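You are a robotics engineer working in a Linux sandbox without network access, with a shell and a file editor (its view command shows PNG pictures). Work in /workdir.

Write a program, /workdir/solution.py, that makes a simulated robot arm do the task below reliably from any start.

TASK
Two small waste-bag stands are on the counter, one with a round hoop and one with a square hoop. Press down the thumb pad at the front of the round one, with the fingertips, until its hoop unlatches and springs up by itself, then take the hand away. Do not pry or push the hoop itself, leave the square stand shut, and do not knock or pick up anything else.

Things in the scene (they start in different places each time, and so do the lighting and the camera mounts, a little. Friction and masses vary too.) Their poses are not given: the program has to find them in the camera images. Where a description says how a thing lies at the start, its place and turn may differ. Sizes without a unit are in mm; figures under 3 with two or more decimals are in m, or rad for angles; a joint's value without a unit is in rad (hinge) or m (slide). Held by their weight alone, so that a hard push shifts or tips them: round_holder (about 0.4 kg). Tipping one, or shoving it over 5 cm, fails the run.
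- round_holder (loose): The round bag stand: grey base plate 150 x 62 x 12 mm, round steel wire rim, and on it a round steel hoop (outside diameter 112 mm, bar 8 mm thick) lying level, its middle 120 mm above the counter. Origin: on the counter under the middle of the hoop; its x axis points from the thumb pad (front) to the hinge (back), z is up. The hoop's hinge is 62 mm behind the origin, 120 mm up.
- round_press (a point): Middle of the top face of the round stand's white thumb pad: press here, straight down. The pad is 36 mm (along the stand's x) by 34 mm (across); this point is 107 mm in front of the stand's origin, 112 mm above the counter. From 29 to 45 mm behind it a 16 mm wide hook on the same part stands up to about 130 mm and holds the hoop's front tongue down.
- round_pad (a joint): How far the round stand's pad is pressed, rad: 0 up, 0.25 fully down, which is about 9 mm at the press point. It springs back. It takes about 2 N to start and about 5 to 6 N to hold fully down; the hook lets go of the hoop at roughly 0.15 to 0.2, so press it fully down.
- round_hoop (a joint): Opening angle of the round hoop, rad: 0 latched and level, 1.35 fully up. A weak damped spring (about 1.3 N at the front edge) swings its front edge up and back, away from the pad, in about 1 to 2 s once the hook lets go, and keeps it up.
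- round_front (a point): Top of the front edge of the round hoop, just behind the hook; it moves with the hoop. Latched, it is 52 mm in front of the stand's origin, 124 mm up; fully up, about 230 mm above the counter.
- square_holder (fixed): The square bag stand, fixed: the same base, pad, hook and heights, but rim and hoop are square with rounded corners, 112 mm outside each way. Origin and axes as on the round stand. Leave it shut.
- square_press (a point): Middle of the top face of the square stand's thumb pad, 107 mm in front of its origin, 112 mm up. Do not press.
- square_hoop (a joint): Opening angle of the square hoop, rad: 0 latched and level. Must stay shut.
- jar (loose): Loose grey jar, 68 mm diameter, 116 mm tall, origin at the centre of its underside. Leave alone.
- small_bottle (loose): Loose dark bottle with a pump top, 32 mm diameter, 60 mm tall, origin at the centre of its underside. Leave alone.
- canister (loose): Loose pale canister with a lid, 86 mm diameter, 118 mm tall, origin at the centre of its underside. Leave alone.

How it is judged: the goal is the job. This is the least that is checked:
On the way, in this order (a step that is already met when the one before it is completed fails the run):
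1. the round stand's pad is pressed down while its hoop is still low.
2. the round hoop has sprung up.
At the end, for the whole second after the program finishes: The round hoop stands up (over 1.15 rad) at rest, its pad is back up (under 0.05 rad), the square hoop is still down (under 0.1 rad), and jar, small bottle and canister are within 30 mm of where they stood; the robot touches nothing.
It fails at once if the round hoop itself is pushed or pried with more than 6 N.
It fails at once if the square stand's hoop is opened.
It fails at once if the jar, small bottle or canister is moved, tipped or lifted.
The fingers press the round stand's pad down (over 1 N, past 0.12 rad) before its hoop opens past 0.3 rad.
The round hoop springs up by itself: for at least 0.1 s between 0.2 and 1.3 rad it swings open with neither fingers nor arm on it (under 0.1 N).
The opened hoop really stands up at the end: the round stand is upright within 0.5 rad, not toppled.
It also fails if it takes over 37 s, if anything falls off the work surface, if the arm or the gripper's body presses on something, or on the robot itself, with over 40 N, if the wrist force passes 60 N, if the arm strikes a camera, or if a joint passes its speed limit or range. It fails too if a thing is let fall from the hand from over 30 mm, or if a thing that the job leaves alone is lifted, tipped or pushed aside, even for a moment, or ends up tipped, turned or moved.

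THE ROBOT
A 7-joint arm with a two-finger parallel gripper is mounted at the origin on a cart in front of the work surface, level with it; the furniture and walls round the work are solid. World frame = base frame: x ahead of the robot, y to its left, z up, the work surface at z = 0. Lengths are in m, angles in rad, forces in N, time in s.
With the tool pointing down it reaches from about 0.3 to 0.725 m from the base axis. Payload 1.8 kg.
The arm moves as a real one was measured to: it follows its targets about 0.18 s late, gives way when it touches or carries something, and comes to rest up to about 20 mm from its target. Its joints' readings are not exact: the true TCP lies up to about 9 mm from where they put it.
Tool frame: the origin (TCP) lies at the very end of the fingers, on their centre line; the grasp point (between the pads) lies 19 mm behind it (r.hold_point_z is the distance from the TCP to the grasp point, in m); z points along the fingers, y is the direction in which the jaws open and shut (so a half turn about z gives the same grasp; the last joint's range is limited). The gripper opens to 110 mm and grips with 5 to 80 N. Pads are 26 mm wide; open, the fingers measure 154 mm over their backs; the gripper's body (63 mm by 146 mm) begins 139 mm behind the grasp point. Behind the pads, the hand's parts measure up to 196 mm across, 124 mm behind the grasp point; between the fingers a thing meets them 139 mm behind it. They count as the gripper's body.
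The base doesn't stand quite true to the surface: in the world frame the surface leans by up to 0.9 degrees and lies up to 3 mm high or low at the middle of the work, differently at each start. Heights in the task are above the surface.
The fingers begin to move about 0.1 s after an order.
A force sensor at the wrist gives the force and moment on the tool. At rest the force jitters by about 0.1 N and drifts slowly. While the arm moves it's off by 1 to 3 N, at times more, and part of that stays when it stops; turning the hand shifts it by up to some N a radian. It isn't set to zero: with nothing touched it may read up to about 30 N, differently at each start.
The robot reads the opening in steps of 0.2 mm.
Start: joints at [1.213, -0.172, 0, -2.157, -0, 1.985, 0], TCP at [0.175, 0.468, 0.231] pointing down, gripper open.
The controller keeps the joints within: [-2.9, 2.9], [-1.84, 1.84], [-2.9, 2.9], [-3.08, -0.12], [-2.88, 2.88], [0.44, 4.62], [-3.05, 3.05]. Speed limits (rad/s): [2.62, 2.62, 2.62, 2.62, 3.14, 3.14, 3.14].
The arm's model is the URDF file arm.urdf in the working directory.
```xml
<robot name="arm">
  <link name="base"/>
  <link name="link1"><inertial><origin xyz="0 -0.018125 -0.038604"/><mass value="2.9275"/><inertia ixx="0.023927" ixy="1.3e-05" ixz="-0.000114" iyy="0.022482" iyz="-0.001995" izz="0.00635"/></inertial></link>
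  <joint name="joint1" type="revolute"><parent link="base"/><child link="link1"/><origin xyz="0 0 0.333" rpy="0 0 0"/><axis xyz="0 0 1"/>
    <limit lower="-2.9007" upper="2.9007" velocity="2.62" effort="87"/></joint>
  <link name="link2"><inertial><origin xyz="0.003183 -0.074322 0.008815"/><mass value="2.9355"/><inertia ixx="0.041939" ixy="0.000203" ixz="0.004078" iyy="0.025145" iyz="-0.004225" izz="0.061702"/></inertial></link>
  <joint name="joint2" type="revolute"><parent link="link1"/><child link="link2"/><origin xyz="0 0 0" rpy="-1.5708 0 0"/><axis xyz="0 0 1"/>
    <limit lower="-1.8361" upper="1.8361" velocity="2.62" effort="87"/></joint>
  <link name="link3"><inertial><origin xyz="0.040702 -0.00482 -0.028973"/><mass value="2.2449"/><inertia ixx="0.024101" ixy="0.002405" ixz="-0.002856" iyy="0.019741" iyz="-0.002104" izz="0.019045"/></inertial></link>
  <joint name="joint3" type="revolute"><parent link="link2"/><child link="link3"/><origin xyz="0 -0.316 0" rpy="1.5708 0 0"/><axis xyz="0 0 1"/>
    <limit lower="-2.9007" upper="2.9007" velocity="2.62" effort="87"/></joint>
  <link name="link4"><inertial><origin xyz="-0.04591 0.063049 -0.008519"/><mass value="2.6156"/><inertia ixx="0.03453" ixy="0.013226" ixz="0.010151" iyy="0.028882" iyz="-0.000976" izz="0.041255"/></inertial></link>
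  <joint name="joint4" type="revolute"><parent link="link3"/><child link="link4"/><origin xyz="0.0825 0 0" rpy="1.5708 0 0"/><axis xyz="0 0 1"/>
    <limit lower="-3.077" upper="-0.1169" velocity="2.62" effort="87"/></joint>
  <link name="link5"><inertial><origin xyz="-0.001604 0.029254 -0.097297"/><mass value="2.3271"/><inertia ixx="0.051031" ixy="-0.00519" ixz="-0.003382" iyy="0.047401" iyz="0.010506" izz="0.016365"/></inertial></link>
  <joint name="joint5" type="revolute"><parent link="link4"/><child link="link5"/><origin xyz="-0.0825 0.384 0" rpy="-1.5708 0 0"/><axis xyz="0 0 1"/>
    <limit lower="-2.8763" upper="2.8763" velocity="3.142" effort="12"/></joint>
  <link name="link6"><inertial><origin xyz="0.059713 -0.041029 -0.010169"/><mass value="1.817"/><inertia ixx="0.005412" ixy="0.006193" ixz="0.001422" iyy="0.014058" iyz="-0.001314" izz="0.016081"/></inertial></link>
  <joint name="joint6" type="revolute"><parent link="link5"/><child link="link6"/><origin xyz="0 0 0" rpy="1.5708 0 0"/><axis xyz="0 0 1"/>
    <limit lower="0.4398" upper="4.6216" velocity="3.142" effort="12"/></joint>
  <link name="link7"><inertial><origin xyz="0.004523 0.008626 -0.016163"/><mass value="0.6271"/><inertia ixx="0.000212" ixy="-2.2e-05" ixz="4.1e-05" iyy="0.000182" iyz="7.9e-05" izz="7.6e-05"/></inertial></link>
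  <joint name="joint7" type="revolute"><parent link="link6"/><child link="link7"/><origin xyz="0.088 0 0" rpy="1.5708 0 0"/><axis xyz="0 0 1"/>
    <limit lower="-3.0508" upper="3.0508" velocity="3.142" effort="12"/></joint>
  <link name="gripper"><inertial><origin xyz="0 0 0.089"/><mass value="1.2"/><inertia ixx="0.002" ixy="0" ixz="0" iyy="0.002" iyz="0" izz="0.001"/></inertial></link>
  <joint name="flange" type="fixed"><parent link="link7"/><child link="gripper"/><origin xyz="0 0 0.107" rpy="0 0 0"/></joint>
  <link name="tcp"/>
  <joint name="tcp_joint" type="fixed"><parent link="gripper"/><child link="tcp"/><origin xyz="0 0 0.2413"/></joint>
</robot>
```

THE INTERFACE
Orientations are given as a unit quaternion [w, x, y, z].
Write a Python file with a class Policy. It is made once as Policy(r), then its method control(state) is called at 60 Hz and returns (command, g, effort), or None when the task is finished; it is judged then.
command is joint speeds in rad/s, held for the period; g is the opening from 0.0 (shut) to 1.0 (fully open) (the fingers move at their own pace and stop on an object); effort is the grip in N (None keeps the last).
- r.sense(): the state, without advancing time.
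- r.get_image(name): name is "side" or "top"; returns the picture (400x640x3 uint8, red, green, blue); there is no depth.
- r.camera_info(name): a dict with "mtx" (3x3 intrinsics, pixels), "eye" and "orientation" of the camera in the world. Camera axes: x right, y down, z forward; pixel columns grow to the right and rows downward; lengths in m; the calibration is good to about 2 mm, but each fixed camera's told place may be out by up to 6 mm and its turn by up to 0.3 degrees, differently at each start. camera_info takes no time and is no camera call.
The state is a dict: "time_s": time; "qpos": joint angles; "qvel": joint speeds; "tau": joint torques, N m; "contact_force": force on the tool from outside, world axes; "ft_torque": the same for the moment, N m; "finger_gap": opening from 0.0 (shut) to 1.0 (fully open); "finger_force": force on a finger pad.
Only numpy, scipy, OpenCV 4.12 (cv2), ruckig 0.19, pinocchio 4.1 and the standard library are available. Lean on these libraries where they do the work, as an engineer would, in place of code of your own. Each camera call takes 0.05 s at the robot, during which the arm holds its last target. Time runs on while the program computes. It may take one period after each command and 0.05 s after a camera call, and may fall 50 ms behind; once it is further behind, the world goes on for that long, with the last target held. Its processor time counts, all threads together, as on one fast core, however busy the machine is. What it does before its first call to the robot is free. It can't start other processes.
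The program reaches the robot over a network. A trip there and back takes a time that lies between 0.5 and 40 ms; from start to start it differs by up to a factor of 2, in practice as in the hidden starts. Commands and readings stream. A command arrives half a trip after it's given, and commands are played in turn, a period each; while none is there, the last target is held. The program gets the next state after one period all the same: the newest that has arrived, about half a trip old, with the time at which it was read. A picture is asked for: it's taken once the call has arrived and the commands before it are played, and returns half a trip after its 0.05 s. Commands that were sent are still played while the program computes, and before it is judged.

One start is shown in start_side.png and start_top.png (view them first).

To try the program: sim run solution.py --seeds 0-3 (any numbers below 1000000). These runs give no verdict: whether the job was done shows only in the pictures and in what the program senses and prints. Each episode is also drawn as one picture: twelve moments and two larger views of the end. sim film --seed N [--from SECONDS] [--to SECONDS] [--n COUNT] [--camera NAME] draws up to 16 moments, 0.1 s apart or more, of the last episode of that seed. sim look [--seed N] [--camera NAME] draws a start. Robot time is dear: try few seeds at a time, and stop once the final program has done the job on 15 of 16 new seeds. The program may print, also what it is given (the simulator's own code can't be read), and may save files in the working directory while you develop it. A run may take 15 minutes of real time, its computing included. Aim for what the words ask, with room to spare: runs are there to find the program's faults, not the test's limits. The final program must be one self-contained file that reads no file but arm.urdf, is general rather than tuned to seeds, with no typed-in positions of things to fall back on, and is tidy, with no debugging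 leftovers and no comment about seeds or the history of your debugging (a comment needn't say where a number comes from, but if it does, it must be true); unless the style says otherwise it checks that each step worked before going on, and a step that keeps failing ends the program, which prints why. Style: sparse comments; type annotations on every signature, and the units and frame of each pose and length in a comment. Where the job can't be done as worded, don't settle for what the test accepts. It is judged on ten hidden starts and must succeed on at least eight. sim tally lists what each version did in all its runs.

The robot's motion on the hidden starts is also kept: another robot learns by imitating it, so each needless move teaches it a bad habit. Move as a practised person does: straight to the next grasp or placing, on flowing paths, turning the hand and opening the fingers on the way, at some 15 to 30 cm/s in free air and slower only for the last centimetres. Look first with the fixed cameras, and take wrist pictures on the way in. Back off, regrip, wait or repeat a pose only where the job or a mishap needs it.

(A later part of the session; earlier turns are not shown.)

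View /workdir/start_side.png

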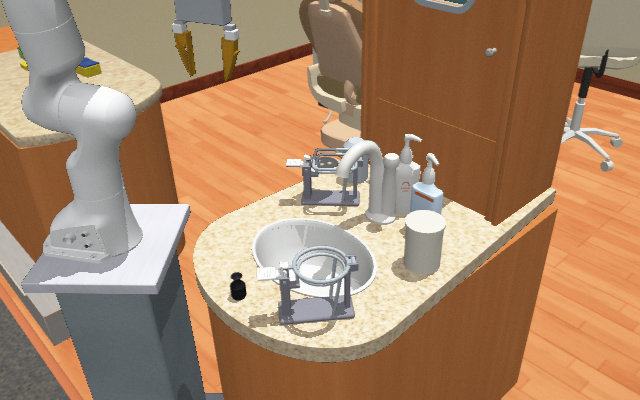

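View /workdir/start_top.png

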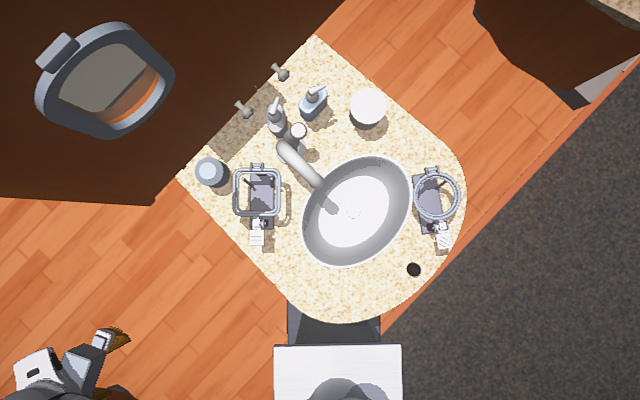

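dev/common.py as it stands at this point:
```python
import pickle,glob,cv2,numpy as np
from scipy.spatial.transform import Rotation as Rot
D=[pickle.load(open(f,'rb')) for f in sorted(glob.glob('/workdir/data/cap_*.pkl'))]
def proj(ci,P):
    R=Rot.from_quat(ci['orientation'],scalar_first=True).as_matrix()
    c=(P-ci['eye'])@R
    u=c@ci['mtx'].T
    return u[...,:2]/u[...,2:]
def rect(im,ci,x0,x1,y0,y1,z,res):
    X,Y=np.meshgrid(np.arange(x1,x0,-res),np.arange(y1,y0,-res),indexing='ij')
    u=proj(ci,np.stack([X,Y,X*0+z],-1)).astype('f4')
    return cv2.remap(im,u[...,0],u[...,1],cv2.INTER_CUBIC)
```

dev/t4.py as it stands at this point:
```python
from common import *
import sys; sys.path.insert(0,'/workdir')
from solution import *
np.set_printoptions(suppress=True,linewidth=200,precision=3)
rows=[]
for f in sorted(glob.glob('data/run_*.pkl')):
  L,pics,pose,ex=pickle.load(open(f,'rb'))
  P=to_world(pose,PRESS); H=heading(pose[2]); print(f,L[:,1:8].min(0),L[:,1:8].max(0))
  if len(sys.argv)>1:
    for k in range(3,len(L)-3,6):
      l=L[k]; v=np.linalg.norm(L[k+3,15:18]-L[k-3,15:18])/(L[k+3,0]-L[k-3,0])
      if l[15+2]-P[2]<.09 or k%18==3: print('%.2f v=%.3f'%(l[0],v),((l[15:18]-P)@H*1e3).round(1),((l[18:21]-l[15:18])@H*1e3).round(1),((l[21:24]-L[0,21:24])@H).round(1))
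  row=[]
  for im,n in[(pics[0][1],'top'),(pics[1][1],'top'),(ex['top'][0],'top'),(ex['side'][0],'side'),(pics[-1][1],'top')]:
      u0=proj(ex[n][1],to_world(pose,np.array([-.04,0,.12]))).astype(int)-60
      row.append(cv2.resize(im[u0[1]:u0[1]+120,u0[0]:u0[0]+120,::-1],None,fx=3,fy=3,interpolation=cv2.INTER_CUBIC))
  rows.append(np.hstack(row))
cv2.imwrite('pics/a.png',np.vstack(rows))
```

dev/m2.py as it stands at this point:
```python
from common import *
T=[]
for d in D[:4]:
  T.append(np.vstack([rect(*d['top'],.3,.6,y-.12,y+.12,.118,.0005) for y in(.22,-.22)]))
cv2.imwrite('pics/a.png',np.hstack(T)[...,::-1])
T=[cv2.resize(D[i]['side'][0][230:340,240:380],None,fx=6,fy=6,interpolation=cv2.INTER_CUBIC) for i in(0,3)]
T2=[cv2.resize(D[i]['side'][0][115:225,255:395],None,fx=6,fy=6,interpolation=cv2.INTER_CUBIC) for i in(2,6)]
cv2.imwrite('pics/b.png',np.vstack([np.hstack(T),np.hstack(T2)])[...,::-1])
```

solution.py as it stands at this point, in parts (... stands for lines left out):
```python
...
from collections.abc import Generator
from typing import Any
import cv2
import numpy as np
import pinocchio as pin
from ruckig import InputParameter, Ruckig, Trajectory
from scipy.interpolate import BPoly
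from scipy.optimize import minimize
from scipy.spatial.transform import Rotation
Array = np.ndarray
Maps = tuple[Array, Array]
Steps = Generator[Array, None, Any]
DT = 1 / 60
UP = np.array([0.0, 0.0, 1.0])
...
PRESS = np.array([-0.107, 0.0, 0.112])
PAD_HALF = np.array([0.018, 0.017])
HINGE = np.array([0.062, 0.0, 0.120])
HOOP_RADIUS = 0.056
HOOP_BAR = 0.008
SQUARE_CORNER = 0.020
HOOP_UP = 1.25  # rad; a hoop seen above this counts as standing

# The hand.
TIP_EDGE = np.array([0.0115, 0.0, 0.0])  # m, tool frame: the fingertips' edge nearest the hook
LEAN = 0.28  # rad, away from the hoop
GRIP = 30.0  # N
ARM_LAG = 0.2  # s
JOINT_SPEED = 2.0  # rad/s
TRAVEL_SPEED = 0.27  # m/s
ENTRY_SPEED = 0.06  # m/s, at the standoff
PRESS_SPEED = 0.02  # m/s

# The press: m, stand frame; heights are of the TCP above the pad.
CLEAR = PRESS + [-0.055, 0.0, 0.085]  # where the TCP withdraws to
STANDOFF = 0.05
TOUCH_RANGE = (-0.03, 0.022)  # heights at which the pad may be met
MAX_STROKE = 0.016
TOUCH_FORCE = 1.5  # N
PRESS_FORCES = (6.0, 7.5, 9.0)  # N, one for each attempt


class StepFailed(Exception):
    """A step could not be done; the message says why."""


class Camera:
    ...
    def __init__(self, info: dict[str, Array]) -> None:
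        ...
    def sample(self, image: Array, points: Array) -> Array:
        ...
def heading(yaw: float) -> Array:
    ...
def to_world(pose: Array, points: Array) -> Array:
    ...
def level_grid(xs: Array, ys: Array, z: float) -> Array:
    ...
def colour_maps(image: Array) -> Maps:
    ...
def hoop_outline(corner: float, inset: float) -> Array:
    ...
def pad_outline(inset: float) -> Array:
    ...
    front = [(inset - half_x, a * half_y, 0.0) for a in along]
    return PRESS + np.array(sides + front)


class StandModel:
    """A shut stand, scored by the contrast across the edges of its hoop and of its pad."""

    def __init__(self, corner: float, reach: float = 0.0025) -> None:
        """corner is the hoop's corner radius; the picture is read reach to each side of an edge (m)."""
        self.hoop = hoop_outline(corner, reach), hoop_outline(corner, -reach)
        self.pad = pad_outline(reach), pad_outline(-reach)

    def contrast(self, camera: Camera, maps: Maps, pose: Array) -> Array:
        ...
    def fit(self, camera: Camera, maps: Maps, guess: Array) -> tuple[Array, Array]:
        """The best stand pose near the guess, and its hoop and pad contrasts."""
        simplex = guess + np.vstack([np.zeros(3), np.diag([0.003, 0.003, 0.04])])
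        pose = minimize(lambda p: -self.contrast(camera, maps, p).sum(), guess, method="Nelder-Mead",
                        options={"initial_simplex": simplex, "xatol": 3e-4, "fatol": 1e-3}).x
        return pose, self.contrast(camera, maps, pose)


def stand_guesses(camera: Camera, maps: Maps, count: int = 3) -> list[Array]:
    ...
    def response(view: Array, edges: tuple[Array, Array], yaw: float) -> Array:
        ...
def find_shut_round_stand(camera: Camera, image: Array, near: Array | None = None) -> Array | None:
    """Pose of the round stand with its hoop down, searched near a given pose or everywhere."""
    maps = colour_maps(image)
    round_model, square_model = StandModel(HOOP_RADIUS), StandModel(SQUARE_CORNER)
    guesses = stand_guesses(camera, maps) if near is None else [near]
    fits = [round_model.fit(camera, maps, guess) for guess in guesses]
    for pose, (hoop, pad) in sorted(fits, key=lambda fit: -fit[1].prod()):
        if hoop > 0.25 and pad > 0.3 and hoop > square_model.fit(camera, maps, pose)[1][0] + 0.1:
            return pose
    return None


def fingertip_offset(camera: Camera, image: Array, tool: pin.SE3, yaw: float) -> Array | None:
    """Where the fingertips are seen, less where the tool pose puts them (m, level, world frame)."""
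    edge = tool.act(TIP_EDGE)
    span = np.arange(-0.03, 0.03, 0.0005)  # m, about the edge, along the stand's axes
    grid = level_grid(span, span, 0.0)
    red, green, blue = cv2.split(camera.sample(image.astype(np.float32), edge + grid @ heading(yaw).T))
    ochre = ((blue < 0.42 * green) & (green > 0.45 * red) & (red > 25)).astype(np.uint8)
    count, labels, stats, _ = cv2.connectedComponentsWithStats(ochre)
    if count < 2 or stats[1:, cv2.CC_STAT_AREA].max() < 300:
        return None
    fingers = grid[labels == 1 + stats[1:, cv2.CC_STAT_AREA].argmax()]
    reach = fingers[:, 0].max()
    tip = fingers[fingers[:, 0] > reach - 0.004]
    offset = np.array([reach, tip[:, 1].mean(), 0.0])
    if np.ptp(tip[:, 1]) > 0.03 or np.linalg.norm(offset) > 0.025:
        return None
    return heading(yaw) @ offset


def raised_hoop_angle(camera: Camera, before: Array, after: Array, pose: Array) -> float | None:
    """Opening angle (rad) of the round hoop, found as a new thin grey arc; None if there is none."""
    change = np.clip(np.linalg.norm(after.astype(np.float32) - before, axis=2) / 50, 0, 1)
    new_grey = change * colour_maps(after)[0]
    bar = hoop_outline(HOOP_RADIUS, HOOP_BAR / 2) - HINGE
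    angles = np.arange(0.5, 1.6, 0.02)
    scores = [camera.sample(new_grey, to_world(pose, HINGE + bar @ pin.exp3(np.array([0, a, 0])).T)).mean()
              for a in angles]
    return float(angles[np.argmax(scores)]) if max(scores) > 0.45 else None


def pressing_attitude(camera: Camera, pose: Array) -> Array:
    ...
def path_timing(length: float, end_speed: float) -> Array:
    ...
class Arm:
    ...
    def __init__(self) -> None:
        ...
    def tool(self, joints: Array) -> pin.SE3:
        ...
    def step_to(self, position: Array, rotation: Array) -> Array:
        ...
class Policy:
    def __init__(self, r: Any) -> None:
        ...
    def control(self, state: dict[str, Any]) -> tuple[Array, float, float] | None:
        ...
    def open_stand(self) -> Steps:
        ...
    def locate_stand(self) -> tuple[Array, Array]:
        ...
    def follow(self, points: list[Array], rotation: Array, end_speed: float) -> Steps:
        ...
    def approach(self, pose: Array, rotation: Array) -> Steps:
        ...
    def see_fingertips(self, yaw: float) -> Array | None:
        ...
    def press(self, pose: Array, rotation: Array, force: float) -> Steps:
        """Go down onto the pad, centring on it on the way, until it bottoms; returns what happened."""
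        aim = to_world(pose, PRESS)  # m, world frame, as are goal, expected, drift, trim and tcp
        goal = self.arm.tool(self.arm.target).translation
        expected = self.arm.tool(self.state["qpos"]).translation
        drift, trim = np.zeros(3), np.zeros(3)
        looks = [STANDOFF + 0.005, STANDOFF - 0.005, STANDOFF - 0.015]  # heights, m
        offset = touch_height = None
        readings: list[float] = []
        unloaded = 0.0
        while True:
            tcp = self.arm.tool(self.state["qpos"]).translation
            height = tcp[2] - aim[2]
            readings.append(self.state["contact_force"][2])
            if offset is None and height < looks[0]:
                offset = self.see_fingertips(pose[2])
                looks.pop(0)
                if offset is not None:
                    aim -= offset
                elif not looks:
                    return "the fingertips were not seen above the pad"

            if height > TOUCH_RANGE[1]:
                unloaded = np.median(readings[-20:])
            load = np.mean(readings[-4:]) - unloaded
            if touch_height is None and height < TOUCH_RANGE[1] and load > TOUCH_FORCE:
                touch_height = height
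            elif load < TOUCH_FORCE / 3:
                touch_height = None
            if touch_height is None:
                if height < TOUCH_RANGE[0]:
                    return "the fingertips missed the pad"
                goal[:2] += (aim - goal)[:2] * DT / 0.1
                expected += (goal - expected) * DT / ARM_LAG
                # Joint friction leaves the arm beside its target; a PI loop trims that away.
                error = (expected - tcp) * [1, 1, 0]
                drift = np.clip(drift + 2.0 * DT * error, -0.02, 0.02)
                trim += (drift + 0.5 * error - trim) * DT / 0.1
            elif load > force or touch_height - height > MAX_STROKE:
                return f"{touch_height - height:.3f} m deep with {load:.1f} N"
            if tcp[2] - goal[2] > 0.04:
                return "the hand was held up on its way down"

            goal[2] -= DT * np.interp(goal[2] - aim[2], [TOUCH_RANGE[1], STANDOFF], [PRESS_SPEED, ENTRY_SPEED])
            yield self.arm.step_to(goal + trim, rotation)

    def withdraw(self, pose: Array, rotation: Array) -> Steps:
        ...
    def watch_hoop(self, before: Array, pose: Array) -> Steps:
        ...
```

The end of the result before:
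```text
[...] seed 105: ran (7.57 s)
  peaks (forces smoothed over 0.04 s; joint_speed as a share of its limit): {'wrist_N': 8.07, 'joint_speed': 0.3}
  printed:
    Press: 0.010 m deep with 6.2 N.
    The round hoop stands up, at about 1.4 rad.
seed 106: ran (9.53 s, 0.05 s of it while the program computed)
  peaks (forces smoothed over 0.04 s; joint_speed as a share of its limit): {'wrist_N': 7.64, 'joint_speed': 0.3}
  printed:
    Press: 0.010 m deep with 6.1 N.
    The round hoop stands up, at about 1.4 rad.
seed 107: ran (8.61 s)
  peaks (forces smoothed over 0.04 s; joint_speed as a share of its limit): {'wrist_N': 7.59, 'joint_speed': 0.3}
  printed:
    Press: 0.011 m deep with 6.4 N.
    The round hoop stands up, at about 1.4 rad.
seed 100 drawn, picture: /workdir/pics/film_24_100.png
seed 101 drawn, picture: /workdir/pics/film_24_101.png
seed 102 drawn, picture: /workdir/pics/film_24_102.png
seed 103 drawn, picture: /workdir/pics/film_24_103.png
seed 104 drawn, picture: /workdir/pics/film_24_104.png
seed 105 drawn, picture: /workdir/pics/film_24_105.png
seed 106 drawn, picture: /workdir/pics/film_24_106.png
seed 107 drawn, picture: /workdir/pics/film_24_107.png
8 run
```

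```bash
cd /workdir; mkdir -p data/old; mv data/run_* data/old/; cat solution.py dev/wrap.txt | sed 's/PRESS_FORCES = (6.0, 7.5, 9.0)/PRESS_FORCES = (6.0,)/' > dev/logged.py; sim run dev/logged.py --seeds 100; python3 dev/t4.py
cat > dev/t6.py <<'E'
from common import *
import sys; sys.path.insert(0,'/workdir')
from solution import *
a=Arm(); rows=[]
for f in sorted(glob.glob('data/run_*.pkl')+glob.glob('data/old/*.pkl')):
  L,pics,pose,ex=pickle.load(open(f,'rb')); c=Camera(ex['top'][1]); st,im=pics[1]
  e=a.tool(st['qpos']).act(TIP_EDGE); span=np.arange(-.04,.04,.0002)
  v=c.sample(im.astype('f4'),e+level_grid(span,span,0)@heading(pose[2]).T); r,g,b=cv2.split(v)
  m=((b<.42*g)&(g>.45*r)&(r>25))*255
  print(f,fingertip_offset(c,im,a.tool(st['qpos']),pose[2]),v[100:220:20,200].round().tolist())
  rows.append(np.vstack([v[::-1,::-1,::-1],np.dstack([m]*3)[::-1,::-1]]).astype('u1'))
cv2.imwrite('pics/b.png',np.hstack(rows))
E
python3 dev/t6.py
```

View /workdir/pics/a.png

View /workdir/pics/b.png

```text
seed 100: ran (5.65 s, 0.08 s of it while the program computed)
  peaks (forces smoothed over 0.04 s; joint_speed as a share of its limit): {'wrist_N': 1.56, 'joint_speed': 0.25}
  printed:
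    pose [0.534 0.145 0.069]
    offset None t 2.41
    offset None t 2.53
    offset None t 2.92
    the fingertips were not seen above the pad 2.92
    Press: the fingertips were not seen above the pad.
    The hoop is still shut.
    Stopped: the hoop did not unlatch in 1 attempts.
    key 0.1452
seed 100 drawn, picture: /workdir/pics/film_25_100.png
1 run
data/run_0.1452.pkl [ 0.394 -0.769 -0.197 -2.843 -0.152  1.985 -0.   ] [ 1.213 -0.169  0.    -2.157  0.     2.593  0.402]
data/old/run_-0.2257.pkl [-0.00387304  0.0050324   0.        ] [[74.0, 47.0, 9.0], [78.0, 51.0, 13.0], [76.0, 48.0, 11.0], [69.0, 43.0, 7.0], [86.0, 59.0, 27.0], [231.0, 227.0, 230.0]]
data/old/run_0.1795.pkl [-0.00658312  0.00014836  0.        ] [[75.0, 47.0, 11.0], [69.0, 43.0, 10.0], [67.0, 42.0, 9.0], [69.0, 41.0, 5.0], [156.0, 137.0, 125.0], [169.0, 156.0, 157.0]]
data/old/run_0.1947.pkl [-0.01214987  0.005418    0.        ] [[107.0, 74.0, 39.0], [107.0, 74.0, 38.0], [100.0, 71.0, 37.0], [93.0, 60.0, 23.0], [182.0, 172.0, 171.0], [212.0, 207.0, 213.0]]
data/run_0.1452.pkl None [[161.0, 112.0, 57.0], [157.0, 109.0, 55.0], [148.0, 109.0, 67.0], [232.0, 222.0, 213.0], [236.0, 232.0, 230.0], [236.0, 232.0, 230.0]]
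```

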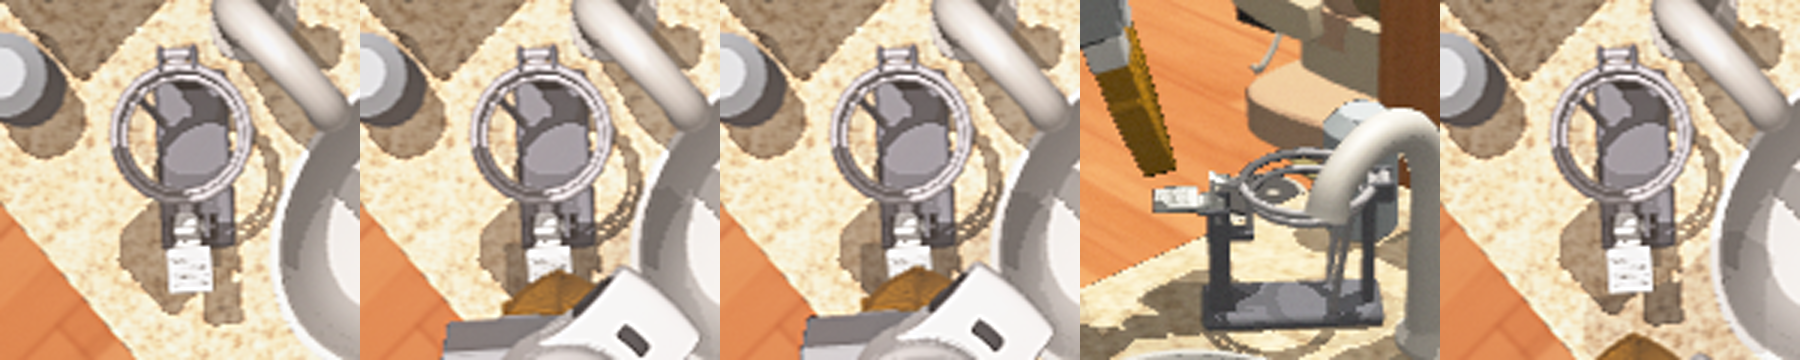

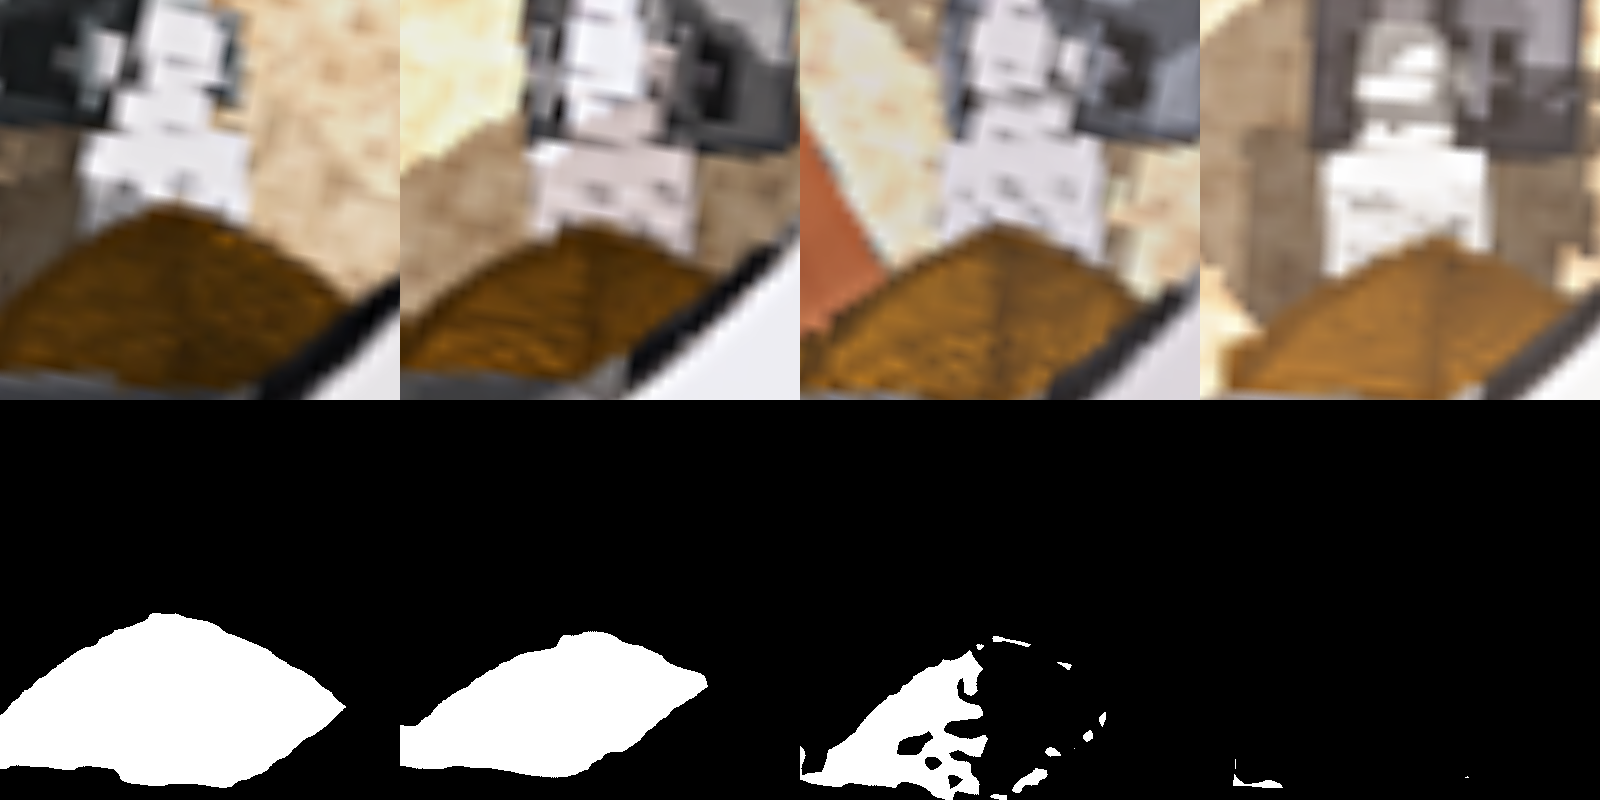

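```bash
cd /workdir; python3 - <<'E'
s=open('solution.py').read()
a=s.index('    edge = tool.act(TIP_EDGE)'); b=s.index('def raised_hoop_angle')
s=s[:a]+'''    cell, half = 0.0005, 24  # m; cells from the wedge's apex to the template's border
    span = cell * np.arange(-2 * half - 20, 2 * half + 21)  # m, along the stand's axes
    grid = tool.act(TIP_EDGE) + level_grid(span, span, 0.0) @ heading(yaw).T
    red, green, blue = cv2.split(camera.sample(image.astype(np.float32), grid))
    # The fingers are more saturated than the counter and yellower than the floor, even in glare.
    chroma = np.maximum(red - blue, 1)
    ochre = chroma / (red + 20) * np.clip(((green - blue) / chroma - 0.35) / 0.15, 0, 1)
    along, across = cell * np.mgrid[-half:half + 1, -half:half + 1]
    wedge = along < -TIP_SLOPE * np.maximum(np.abs(across) - TIP_HALF_WIDTH, 0)
    template = cv2.GaussianBlur(wedge.astype(np.float32), (0, 0), 2)
    # The likeness ignores contrast, so the strength of the step picks the place.
    strength = cv2.matchTemplate(ochre, template, cv2.TM_CCOEFF)
    likeness = cv2.matchTemplate(ochre, template, cv2.TM_CCOEFF_NORMED)
    i, j = np.unravel_index((strength * np.abs(likeness)).argmax(), strength.shape)
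    if likeness[i, j] < 0.7:
        return None
    return heading(yaw) @ np.array([span[i + half], span[j + half], 0.0])


'''+s[b:]
def rep(a,b):
    global s
    assert a in s,a
    s=s.replace(a,b)
rep("LEAN = 0.28","""TIP_HALF_WIDTH = 0.003  # m, of that edge
TIP_SLOPE = 0.6  # of the shut fingers' flanks in the top picture
LEAN = 0.28""")
rep("""    cell, half = 0.0005, 24  # m; cells from the wedge's apex to the template's border
    span = cell * np.arange(-2 * half - 20, 2 * half + 21)  # m, along the stand's axes""",
"""    cell, half = 0.0005, 24  # m; cells from the template's middle to its border
    span = np.arange(-0.034, 0.034, cell)  # m, along the stand's axes""")
rep("""    # The likeness ignores contrast, so the strength of the step picks the place.
""","")
rep("""                    return "the fingertips were not seen above the pad"
""","""                    print("The fingertips were not seen; going by the joint readings alone.")
""")
rep("if offset is None and height < looks[0]:","if offset is None and looks and height < looks[0]:")
open('solution.py','w').write(s)
E
cat > dev/t6.py <<'E'
from common import *
import sys; sys.path.insert(0,'/workdir')
import solution
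from solution import *
src=open('solution.py').read().replace("    if likeness[i, j] < 0.7","    print('%.2f'%likeness[i,j],end=' ')\n    if likeness[i, j] < 0.7"); exec(src)
a=Arm(); rows=[]
for f in sorted(glob.glob('data/run_*.pkl')+glob.glob('data/old/*.pkl')):
  L,pics,pose,ex=pickle.load(open(f,'rb')); c=Camera(ex['top'][1]); st,im=pics[1]; T=a.tool(st['qpos'])
  for gl,gain,dx,dy in((0,1,0,0),(30,1,0,0),(70,1,0,0),(0,.5,0,0),(0,1,.005,.012),(0,1,-.012,-.012)):
    T2=T.copy(); T2.translation=T.translation+[dx,dy,0]
    o=fingertip_offset(c,np.clip(im*float(gain)+gl,0,255).astype('u1'),T2,pose[2]); print(None if o is None else ((o+[dx,dy,0])[:2]*1e3).round(1),end=' | ')
  print('nofinger',fingertip_offset(c,pics[0][1],T,pose[2]))
  o=fingertip_offset(c,im,T,pose[2])
  e=T.act(TIP_EDGE)+o; span=np.arange(-.04,.04,.0002)
  v=np.ascontiguousarray(c.sample(im,e+level_grid(span,span,0)@heading(pose[2]).T)[::-1,::-1,::-1])
  cv2.polylines(v,[np.array([[140,227],[185,200],[215,200],[260,227]])],False,(0,0,255))
  rows.append(v)
cv2.imwrite('pics/b.png',np.hstack(rows))
E
python3 dev/t6.py
mkdir -p data/looks; for s in $(seq 200 239); do p=$(sim look --seed $s --camera top | sed 's/picture: //'); mv $p data/looks/$s.png; done
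cat > dev/t7.py <<'E'
from common import *
import sys; sys.path.insert(0,'/workdir')
from solution import *
c=Camera(D[3]['top'][1]); T=[]
for f in sorted(glob.glob('data/looks/*.png')):
  im=cv2.imread(f)[...,::-1].copy(); p=find_shut_round_stand(c,im); m=colour_maps(im)
  if p is None: print(f,None); T.append(cv2.resize(im,(200,200))); continue
  print(f,p.round(3),StandModel(HOOP_RADIUS).contrast(c,m,p).round(2),StandModel(SQUARE_CORNER).fit(c,m,p)[1].round(2))
  sp=np.arange(-.1,.1,.001); v=np.ascontiguousarray(c.sample(im,to_world(p,level_grid(sp-.03,sp,.116)))[::-1,::-1]); cv2.circle(v,(99,176),2,(255,0,0),-1); T.append(v)
cv2.imwrite('pics/a.png',np.vstack([np.hstack(T[i:i+8]) for i in range(0,40,8)])[...,::-1])
E
python3 dev/t7.py
```

View /workdir/pics/b.png

View /workdir/pics/a.png

```text
0.99 [-2.4  5.2] | 0.99 [-2.4  5.2] | 0.99 [-1.8  4.8] | 0.99 [-2.4  5.2] | 0.99 [-2.5  5.2] | 0.99 [-2.2  5.3] | 0.93 nofinger [-0.02078877  0.00619088  0.        ]
0.99 0.99 [-5.1  0.3] | 0.99 [-5.1  0.3] | 0.99 [-5.  -0.2] | 0.99 [-5.1  0.3] | 0.99 [-5.4 -0.1] | 0.99 [-5.1  0.1] | 0.64 nofinger None
0.99 0.99 [-5.7 -1.9] | 0.99 [-5.7 -1.9] | 0.98 [-5.7 -1.9] | 0.99 [-5.6 -2.4] | 0.99 [-5.5 -1.9] | 0.99 [-5.7 -2.2] | 0.92 nofinger [-0.01884074 -0.01339875  0.        ]
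0.99 0.98 [-7.1 -6.5] | 0.98 [-7.1 -6.5] | 0.98 [-7.1 -6.5] | 0.98 [-7.1 -6.5] | 0.98 [-7.3 -6.4] | 0.98 [-7.4 -6.2] | 0.88 nofinger [-0.02211988  0.00098023  0.        ]
0.98 data/looks/200.png [ 0.556  0.198 -0.21 ] [0.5  0.79] [0.2 0.8]
data/looks/201.png [ 0.541  0.159 -0.193] [0.35 0.6 ] [0.15 0.62]
data/looks/202.png [0.588 0.233 0.215] [0.73 0.74] [0.21 0.77]
data/looks/203.png [ 0.566  0.178 -0.233] [0.75 0.81] [0.2  0.83]
data/looks/204.png [0.507 0.227 0.145] [0.61 0.66] [0.24 0.7 ]
data/looks/205.png [0.539 0.227 0.475] [0.81 0.78] [0.24 0.78]
data/looks/206.png [ 0.544 -0.226 -0.151] [0.39 0.73] [0.23 0.74]
data/looks/207.png [ 0.523  0.202 -0.182] [0.62 0.85] [0.23 0.88]
data/looks/208.png [0.609 0.21  0.334] [0.43 0.89] [0.12 0.89]
data/looks/209.png [ 0.51  -0.238 -0.282] [0.73 0.76] [0.2  0.76]
data/looks/210.png [ 0.613 -0.191  0.314] [0.45 0.81] [0.2  0.86]
data/looks/211.png [0.553 0.176 0.088] [0.62 0.75] [0.15 0.87]
data/looks/212.png [ 0.569 -0.25   0.228] [0.49 0.71] [0.23 0.72]
data/looks/213.png [ 0.526 -0.253 -0.054] [0.62 0.77] [0.19 0.77]
data/looks/214.png [0.557 0.189 0.245] [0.64 0.71] [0.14 0.71]
data/looks/215.png [ 0.59  -0.218  0.063] [0.57 0.86] [0.2  0.89]
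data/looks/216.png [ 0.653  0.218 -0.172] [0.45 0.75] [0.13 0.77]
data/looks/217.png [0.524 0.259 0.515] [0.5  0.86] [0.19 0.87]
data/looks/218.png [0.597 0.186 0.097] [0.56 0.78] [0.19 0.87]
data/looks/219.png [ 0.493 -0.219 -0.291] [0.35 0.84] [0.22 0.84]
data/looks/220.png [ 0.538 -0.223  0.261] [0.34 0.89] [0.22 0.9 ]
data/looks/221.png [ 0.55   0.185 -0.11 ] [0.64 0.79] [0.18 0.87]
data/looks/222.png [ 0.56  -0.243  0.13 ] [0.57 0.84] [0.19 0.87]
data/looks/223.png [ 0.522 -0.24  -0.126] [0.47 0.88] [0.22 0.91]
data/looks/224.png [ 0.549 -0.238 -0.22 ] [0.64 0.83] [0.15 0.88]
data/looks/225.png [ 0.61  -0.2    0.602] [0.53 0.87] [0.31 0.89]
data/looks/226.png [0.509 0.2   0.57 ] [0.3  0.71] [0.12 0.71]
data/looks/227.png [ 0.566 -0.207  0.159] [0.61 0.76] [0.23 0.83]
data/looks/228.png [ 0.51  -0.252 -0.264] [0.62 0.85] [0.21 0.88]
data/looks/229.png [ 0.507 -0.244  0.024] [0.53 0.81] [0.19 0.81]
data/looks/230.png [0.552 0.22  0.126] [0.75 0.87] [0.21 0.88]
data/looks/231.png [ 0.539 -0.235 -0.126] [0.39 0.73] [0.2  0.73]
data/looks/232.png [ 0.473 -0.231 -0.063] [0.46 0.91] [0.27 0.92]
data/looks/233.png [ 0.549 -0.251  0.2  ] [0.69 0.87] [0.4  0.87]
data/looks/234.png [ 0.495  0.178 -0.238] [0.76 0.55] [0.32 0.55]
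data/looks/235.png [ 0.476 -0.194 -0.237] [0.37 0.66] [0.15 0.67]
data/looks/236.png [ 0.511 -0.238  0.174] [0.37 0.95] [0.25 0.95]
data/looks/237.png [0.539 0.232 0.093] [0.78 0.92] [0.26 0.92]
data/looks/238.png [ 0.568  0.302 -0.024] [0.71 0.93] [0.29 0.93]
data/looks/239.png [ 0.521  0.207 -0.208] [0.4 0.8] [0.08 0.81]
```

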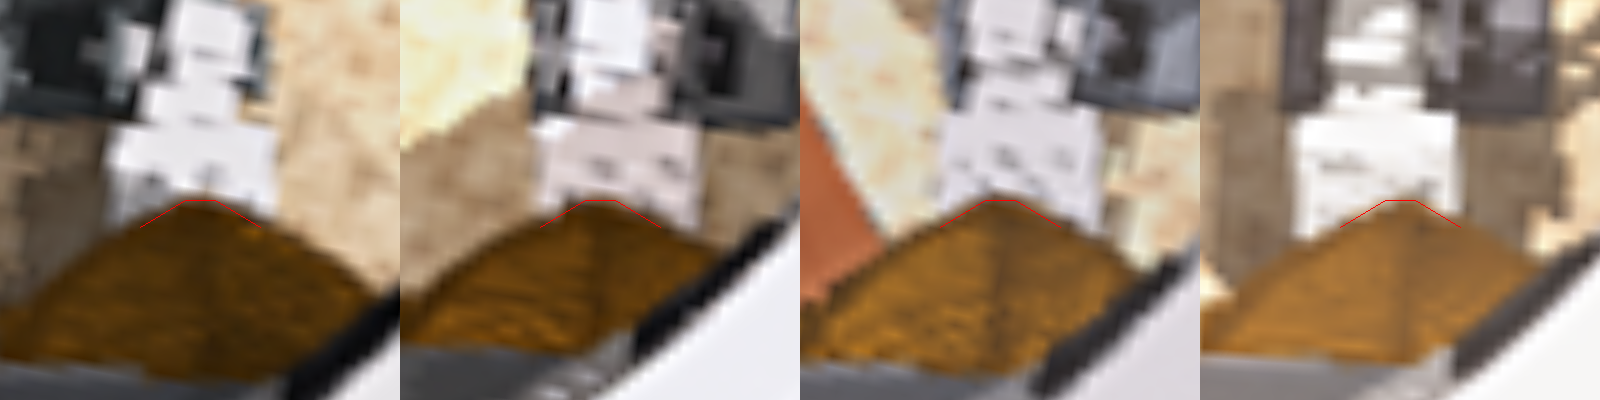

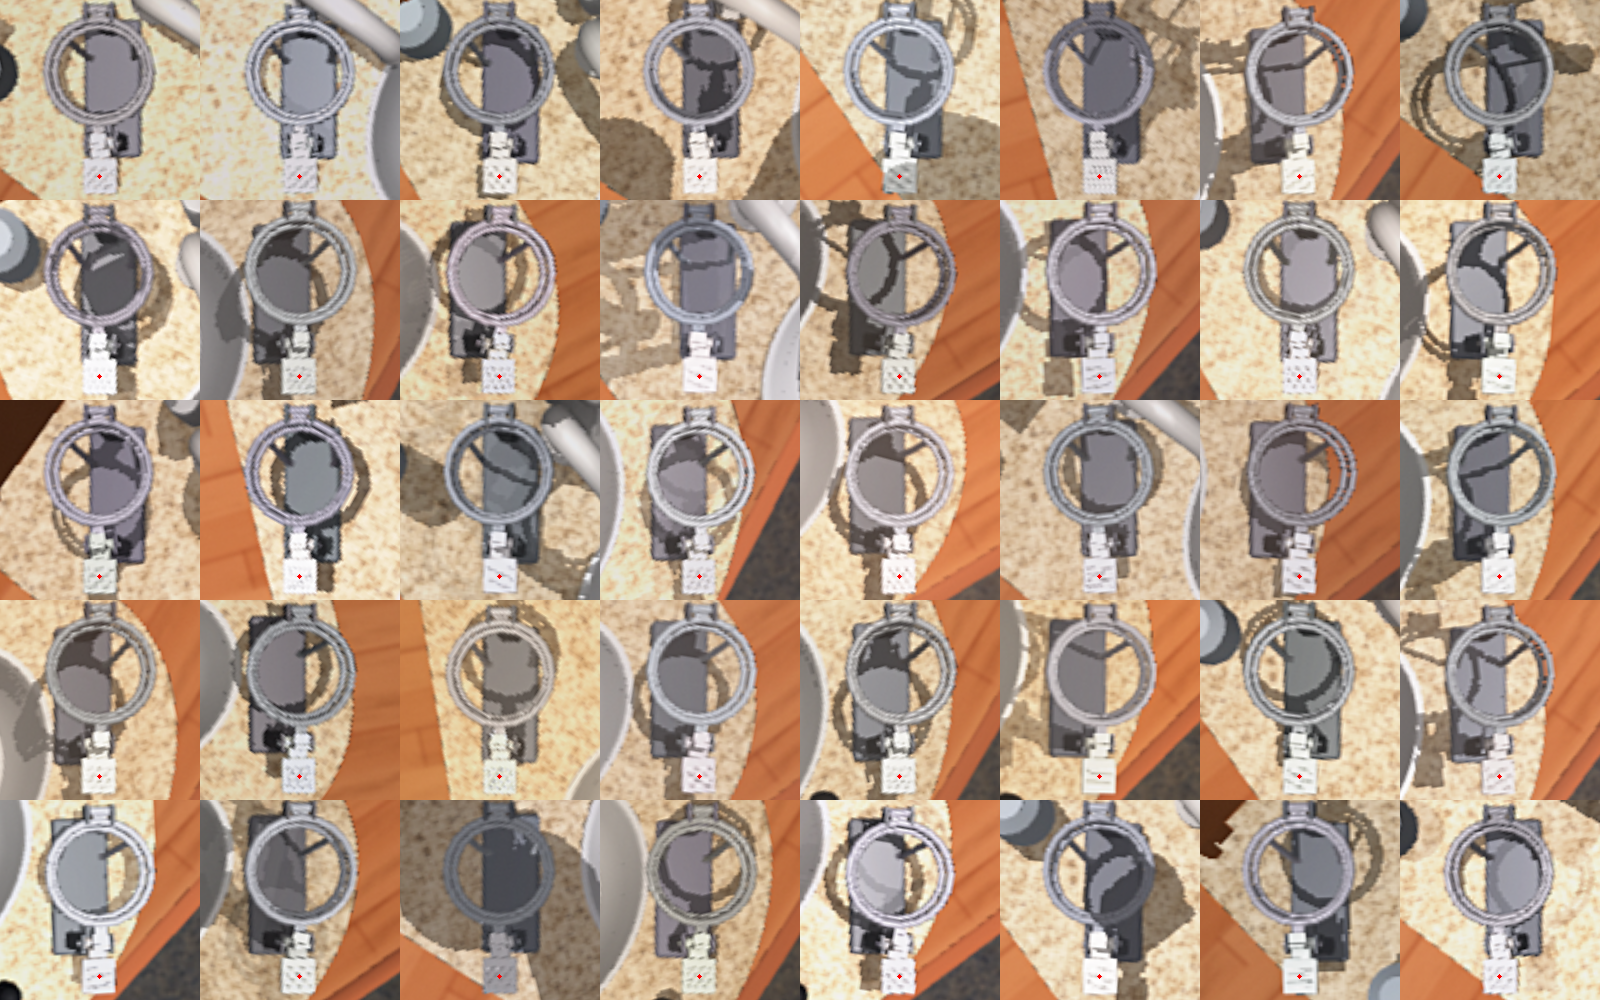

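```bash
cd /workdir; cat > dev/t8.py <<'E'
from common import *
import sys; sys.path.insert(0,'/workdir')
from solution import *
cv2.setNumThreads(1)
c0=Camera(D[3]['top'][1])
S=[(c0,cv2.imread(f)[...,::-1].copy()) for f in sorted(glob.glob('data/looks/*.png'))]+[(Camera(d['top'][1]),d['top'][0]) for d in D]
truth=[find_shut_round_stand(c,im) for c,im in S]
for lo,hi in((0,.14),(0,.2),(.02,.16),(-.03,.18),(.03,.2)):
 for reach in(.0025,.0035):
  R=[]
  for (c,im),t in zip(S,truth):
    r,_,b=cv2.split(im.astype('f4')); g=np.clip((hi-(r-b)/(r+b+20))/(hi-lo),0,1); m=(g,g*b/255)
    rm,sm=StandModel(HOOP_RADIUS,reach),StandModel(SQUARE_CORNER,reach)
    F=[rm.fit(c,m,x) for x in stand_guesses(c,m)]
    ok=[f for f in F if np.linalg.norm(f[0][:2]-t[:2])<.006]; bad=[f for f in F if np.linalg.norm(f[0][:2]-t[:2])>=.006]
    if not ok: R.append([0]*6); continue
    f=ok[0]; R.append([*f[1],f[1][0]/sm.fit(c,m,f[0])[1][0],f[1].prod()/max(x[1].prod() for x in bad),-np.linalg.norm(to_world(f[0],PRESS)-to_world(t,PRESS))*1e3,-max([x[1][0]/max(sm.fit(c,m,x[0])[1][0],.1) for x in bad if x[1][1]>.3]+[0])])
  print(lo,hi,reach,np.sort(R,0)[:2].round(2).tolist())
E
python3 dev/t8.py
```

```text
0 0.14 0.0025 [[0.3, 0.55, 1.51, 1.24, -0.0, -2.32], [0.34, 0.6, 1.52, 1.35, -0.0, -2.05]]
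0 0.14 0.0035 [[0.43, 0.58, 1.43, 1.16, -1.92, -2.36], [0.47, 0.65, 1.67, 1.48, -1.71, -2.27]]
0 0.2 0.0025 [[0.26, 0.44, 1.34, 0.96, -0.44, -2.03], [0.27, 0.53, 1.41, 1.28, -0.42, -1.95]]
0 0.2 0.0035 [[0.32, 0.47, 1.25, 0.86, -1.95, -2.18], [0.34, 0.55, 1.43, 1.2, -1.41, -2.02]]
0.02 0.16 0.0025 [[0.3, 0.5, 1.47, 1.05, -0.63, -2.09], [0.32, 0.54, 1.5, 1.43, -0.33, -2.04]]
0.02 0.16 0.0035 [[0.37, 0.53, 1.3, 0.97, -2.09, -2.35], [0.38, 0.57, 1.52, 1.17, -1.46, -2.25]]
-0.03 0.18 0.0025 [[0.26, 0.45, 1.42, 1.03, -0.48, -2.18], [0.29, 0.5, 1.47, 1.29, -0.47, -1.94]]
-0.03 0.18 0.0035 [[0.35, 0.47, 1.39, 0.94, -2.16, -2.0], [0.38, 0.54, 1.57, 1.31, -1.82, -1.99]]
0.03 0.2 0.0025 [[0.22, 0.41, 1.3, 0.79, -0.8, -1.88], [0.26, 0.47, 1.33, 1.12, -0.71, -1.84]]
0.03 0.2 0.0035 [[0.26, 0.44, 1.17, 0.69, -1.82, -2.19], [0.28, 0.48, 1.33, 0.96, -1.67, -2.04]]
```

```bash
cd /workdir; python3 - <<'E'
s=open('solution.py').read()
def rep(a,b):
    global s
    assert a in s,a
    s=s.replace(a,b)
rep("""        simplex = guess + np.vstack([np.zeros(3), np.diag([0.003, 0.003, 0.04])])
        pose = minimize(lambda p: -self.contrast(camera, maps, p).sum(), guess, method="Nelder-Mead",
""","""        def cost(pose: Array) -> float:
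            return -self.contrast(camera, maps, pose).sum()

        pad = to_world(guess, PRESS)
        swung = [np.r_[(pad - heading(yaw) @ PRESS)[:2], yaw] for yaw in guess[2] + np.linspace(-0.45, 0.45, 31)]
        start = min(swung, key=cost)
        simplex = start + np.vstack([np.zeros(3), np.diag([0.003, 0.003, 0.04])])
        pose = minimize(cost, start, method="Nelder-Mead",
""")
rep('"""The best stand pose near the guess, and','"""The best stand pose with its pad near that of the guess, and')
rep("reach: float = 0.0025","reach: float = 0.003")
rep("hoop > 0.25 and pad > 0.3 and hoop > square_model.fit(camera, maps, pose)[1][0] + 0.1","hoop > 0.2 and pad > 0.3 and hoop > square_model.fit(camera, maps, pose)[1][0]")
rep("if likeness[i, j] < 0.7:","if likeness[i, j] < 0.9 or not (0 < i < len(likeness) - 1 and 0 < j < len(likeness) - 1):")
open('solution.py','w').write(s)
E
cat > dev/t8.py <<'E'
from common import *
import sys,time; sys.path.insert(0,'/workdir')
from solution import *
cv2.setNumThreads(1)
c0=Camera(D[3]['top'][1])
S=[(c0,cv2.imread(f)[...,::-1].copy()) for f in sorted(glob.glob('data/looks/*.png'))]+[(Camera(d['top'][1]),d['top'][0]) for d in D]
rm,sm=StandModel(HOOP_RADIUS),StandModel(SQUARE_CORNER)
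for c,im in S:
    t0=time.process_time(); t=find_shut_round_stand(c,im); t0=time.process_time()-t0; m=colour_maps(im)
    F=[rm.fit(c,m,x) for x in stand_guesses(c,m)]
    print('%.2f'%t0,t.round(3),' | '.join('%s %.2f %.2f sq %.2f'%('OK' if np.linalg.norm(f[0][:2]-t[:2])<.006 else '--',*f[1],sm.fit(c,m,f[0])[1][0]) for f in F))
a=Arm()
for f in sorted(glob.glob('data/run_*.pkl')+glob.glob('data/old/*.pkl')):
  L,pics,pose,ex=pickle.load(open(f,'rb')); c=Camera(ex['top'][1]); m=colour_maps(pics[-1][1])
  print(f,rm.fit(c,m,pose)[1],find_shut_round_stand(c,pics[-1][1],pose),raised_hoop_angle(c,pics[0][1],pics[-1][1],pose),fingertip_offset(c,pics[1][1],a.tool(pics[1][0]['qpos']),pose[2]))
E
python3 dev/t8.py
```

```text
0.09 [ 0.556  0.197 -0.21 ] OK 0.57 0.81 sq 0.21 | -- 0.32 0.85 sq 0.73 | -- 0.21 0.65 sq 0.07
0.09 [ 0.541  0.159 -0.191] -- 0.26 0.82 sq 0.44 | OK 0.38 0.64 sq 0.16 | -- 0.18 0.46 sq 0.08
0.09 [0.588 0.233 0.215] OK 0.77 0.79 sq 0.23 | -- 0.32 0.78 sq 0.76 | -- 0.32 0.78 sq 0.76
0.08 [ 0.566  0.178 -0.234] OK 0.81 0.85 sq 0.24 | -- 0.31 0.83 sq 0.83 | -- 0.18 0.42 sq 0.83
0.09 [0.507 0.227 0.15 ] OK 0.64 0.71 sq 0.26 | -- 0.30 0.84 sq 0.81 | -- 0.40 0.21 sq 0.19
0.08 [0.539 0.227 0.476] OK 0.86 0.81 sq 0.27 | -- 0.30 0.83 sq 0.86 | OK 0.86 0.81 sq 0.27
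0.09 [ 0.544 -0.226 -0.151] OK 0.44 0.78 sq 0.24 | -- 0.12 0.77 sq 0.51 | -- 0.13 0.76 sq 0.51
0.09 [ 0.522  0.202 -0.186] OK 0.70 0.88 sq 0.27 | -- 0.25 0.91 sq 0.67 | -- 0.13 0.55 sq 0.66
0.10 [0.609 0.21  0.332] OK 0.51 0.88 sq 0.18 | -- 0.32 0.97 sq 0.59 | -- 0.32 0.98 sq 0.59
0.09 [ 0.51  -0.238 -0.283] OK 0.76 0.79 sq 0.21 | -- 0.25 0.80 sq 0.83 | -- 0.25 0.80 sq 0.83
0.09 [ 0.613 -0.191  0.305] OK 0.54 0.85 sq 0.30 | -- 0.28 0.91 sq 0.78 | -- 0.28 0.91 sq 0.78
0.10 [0.553 0.176 0.087] OK 0.69 0.81 sq 0.18 | -- 0.32 0.91 sq 0.67 | -- 0.43 0.17 sq 0.02
0.08 [ 0.568 -0.251  0.226] OK 0.59 0.73 sq 0.29 | -- 0.25 0.67 sq 0.66 | -- 0.07 0.53 sq 0.06
0.09 [ 0.525 -0.253 -0.057] OK 0.69 0.80 sq 0.22 | -- 0.24 0.87 sq 0.78 | -- 0.40 0.14 sq 0.18
0.08 [0.557 0.189 0.246] OK 0.68 0.73 sq 0.15 | -- 0.23 0.82 sq 0.61 | -- 0.36 0.17 sq 0.20
0.08 [ 0.59  -0.218  0.065] OK 0.64 0.89 sq 0.25 | -- 0.16 0.92 sq 0.56 | -- 0.27 0.80 sq 0.55
0.10 [ 0.653  0.218 -0.17 ] OK 0.55 0.78 sq 0.21 | -- 0.33 0.80 sq 0.77 | -- 0.41 0.15 sq 0.19
0.09 [0.523 0.258 0.51 ] OK 0.65 0.83 sq 0.24 | -- 0.28 0.87 sq 0.64 | OK 0.65 0.83 sq 0.24
0.10 [0.597 0.186 0.095] OK 0.63 0.83 sq 0.22 | -- 0.29 0.92 sq 0.76 | -- 0.43 0.17 sq 0.21
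0.09 [ 0.493 -0.218 -0.287] OK 0.42 0.86 sq 0.25 | -- 0.24 0.79 sq 0.59 | -- 0.09 0.54 sq 0.23
0.09 [ 0.537 -0.221  0.275] OK 0.41 0.91 sq 0.26 | -- 0.17 0.80 sq 0.50 | -- 0.10 0.91 sq 0.50
0.10 [ 0.55   0.185 -0.113] OK 0.74 0.82 sq 0.21 | -- 0.31 0.87 sq 0.68 | -- 0.31 0.88 sq 0.65
0.08 [ 0.559 -0.243  0.13 ] OK 0.66 0.88 sq 0.29 | -- 0.28 0.89 sq 0.79 | -- 0.28 0.89 sq 0.78
0.09 [ 0.521 -0.24  -0.124] OK 0.58 0.89 sq 0.24 | -- 0.23 0.78 sq 0.48 | -- 0.22 0.89 sq 0.48
0.09 [ 0.549 -0.237 -0.216] OK 0.71 0.88 sq 0.20 | -- 0.21 0.91 sq 0.68 | -- 0.22 0.91 sq 0.67
0.09 [ 0.609 -0.2    0.601] OK 0.61 0.90 sq 0.34 | -- 0.30 0.83 sq 0.79 | OK 0.61 0.90 sq 0.34
0.09 [0.509 0.2   0.567] OK 0.36 0.75 sq 0.13 | -- 0.20 0.80 sq 0.45 | -- 0.05 0.40 sq 0.07
0.08 [ 0.566 -0.207  0.157] OK 0.69 0.83 sq 0.29 | -- 0.31 0.86 sq 0.83 | -- 0.31 0.86 sq 0.83
0.09 [ 0.51  -0.253 -0.266] OK 0.68 0.90 sq 0.23 | -- 0.26 0.90 sq 0.62 | OK 0.68 0.90 sq 0.23
0.09 [ 0.507 -0.244  0.026] OK 0.63 0.85 sq 0.28 | -- 0.23 0.78 sq 0.79 | -- 0.30 0.67 sq 0.79
0.10 [0.552 0.22  0.126] OK 0.81 0.89 sq 0.24 | -- 0.34 0.93 sq 0.81 | -- 0.41 0.17 sq 0.21
0.08 [ 0.538 -0.232 -0.097] OK 0.49 0.72 sq 0.22 | -- 0.27 0.77 sq 0.76 | -- 0.27 0.77 sq 0.76
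0.08 [ 0.472 -0.231 -0.056] OK 0.56 0.91 sq 0.30 | -- 0.23 0.71 sq 0.57 | -- 0.13 0.78 sq 0.05
0.08 [ 0.549 -0.251  0.2  ] OK 0.71 0.89 sq 0.46 | -- 0.20 0.77 sq 0.84 | -- 0.44 0.16 sq 0.21
0.09 [ 0.495  0.178 -0.239] OK 0.78 0.57 sq 0.36 | -- 0.27 0.91 sq 0.81 | -- 0.46 0.21 sq 0.20
0.09 [ 0.475 -0.195 -0.246] OK 0.42 0.69 sq 0.16 | -- 0.24 0.79 sq 0.55 | OK 0.42 0.68 sq 0.16
0.10 [ 0.51  -0.237  0.186] OK 0.46 0.97 sq 0.28 | -- 0.22 0.74 sq 0.07 | -- 0.17 0.80 sq 0.43
0.09 [0.538 0.232 0.094] OK 0.80 0.94 sq 0.28 | -- 0.31 0.91 sq 0.83 | -- 0.45 0.19 sq 0.23
0.10 [ 0.567  0.302 -0.027] OK 0.74 0.95 sq 0.34 | -- 0.29 0.92 sq 0.83 | -- 0.28 0.92 sq 0.83
0.09 [ 0.52   0.207 -0.217] OK 0.50 0.79 sq 0.16 | -- 0.26 0.89 sq 0.60 | -- 0.42 0.20 sq 0.16
0.08 [ 0.532 -0.261 -0.05 ] OK 0.69 0.73 sq 0.31 | -- 0.33 0.77 sq 0.85 | -- 0.29 0.16 sq 0.25
0.09 [ 0.529 -0.27   0.115] OK 0.66 0.93 sq 0.31 | -- 0.23 0.85 sq 0.75 | -- 0.31 0.40 sq 0.48
0.08 [ 0.541  0.198 -0.3  ] OK 0.72 0.89 sq 0.23 | -- 0.26 0.88 sq 0.68 | -- 0.20 0.43 sq 0.68
0.09 [ 0.573 -0.244 -0.084] OK 0.75 0.91 sq 0.28 | -- 0.18 0.90 sq 0.71 | -- 0.44 0.18 sq 0.19
0.08 [ 0.544 -0.252  0.074] OK 0.65 0.65 sq 0.29 | -- 0.24 0.59 sq 0.64 | -- 0.29 0.19 sq 0.31
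0.08 [0.526 0.179 0.139] OK 0.45 0.65 sq 0.17 | -- 0.28 0.68 sq 0.69 | -- 0.36 0.21 sq 0.13
0.08 [0.495 0.195 0.24 ] OK 0.62 0.69 sq 0.26 | -- 0.27 0.69 sq 0.74 | -- 0.32 0.19 sq 0.17
0.08 [ 0.576 -0.226  0.164] OK 0.55 0.89 sq 0.20 | -- 0.26 0.85 sq 0.75 | -- 0.26 0.85 sq 0.75
data/old/run_-0.2257.pkl [0.14975268 0.48103043] None 1.3800000000000008 [-0.00237733  0.00518154  0.        ]
data/old/run_0.1795.pkl [0.21350867 0.79104   ] [0.53189357 0.17036816 0.05076663] 1.3800000000000008 [-0.00509006  0.00030209  0.        ]
data/old/run_0.1947.pkl [0.39192998 0.6511053 ] [0.50324824 0.18787905 0.15217598] 1.4800000000000009 [-0.00570595 -0.0019215   0.        ]
data/run_0.1452.pkl [0.5144066  0.94352907] [0.53391616 0.14498459 0.06889379] None [-0.00706936 -0.00650186  0.        ]
```

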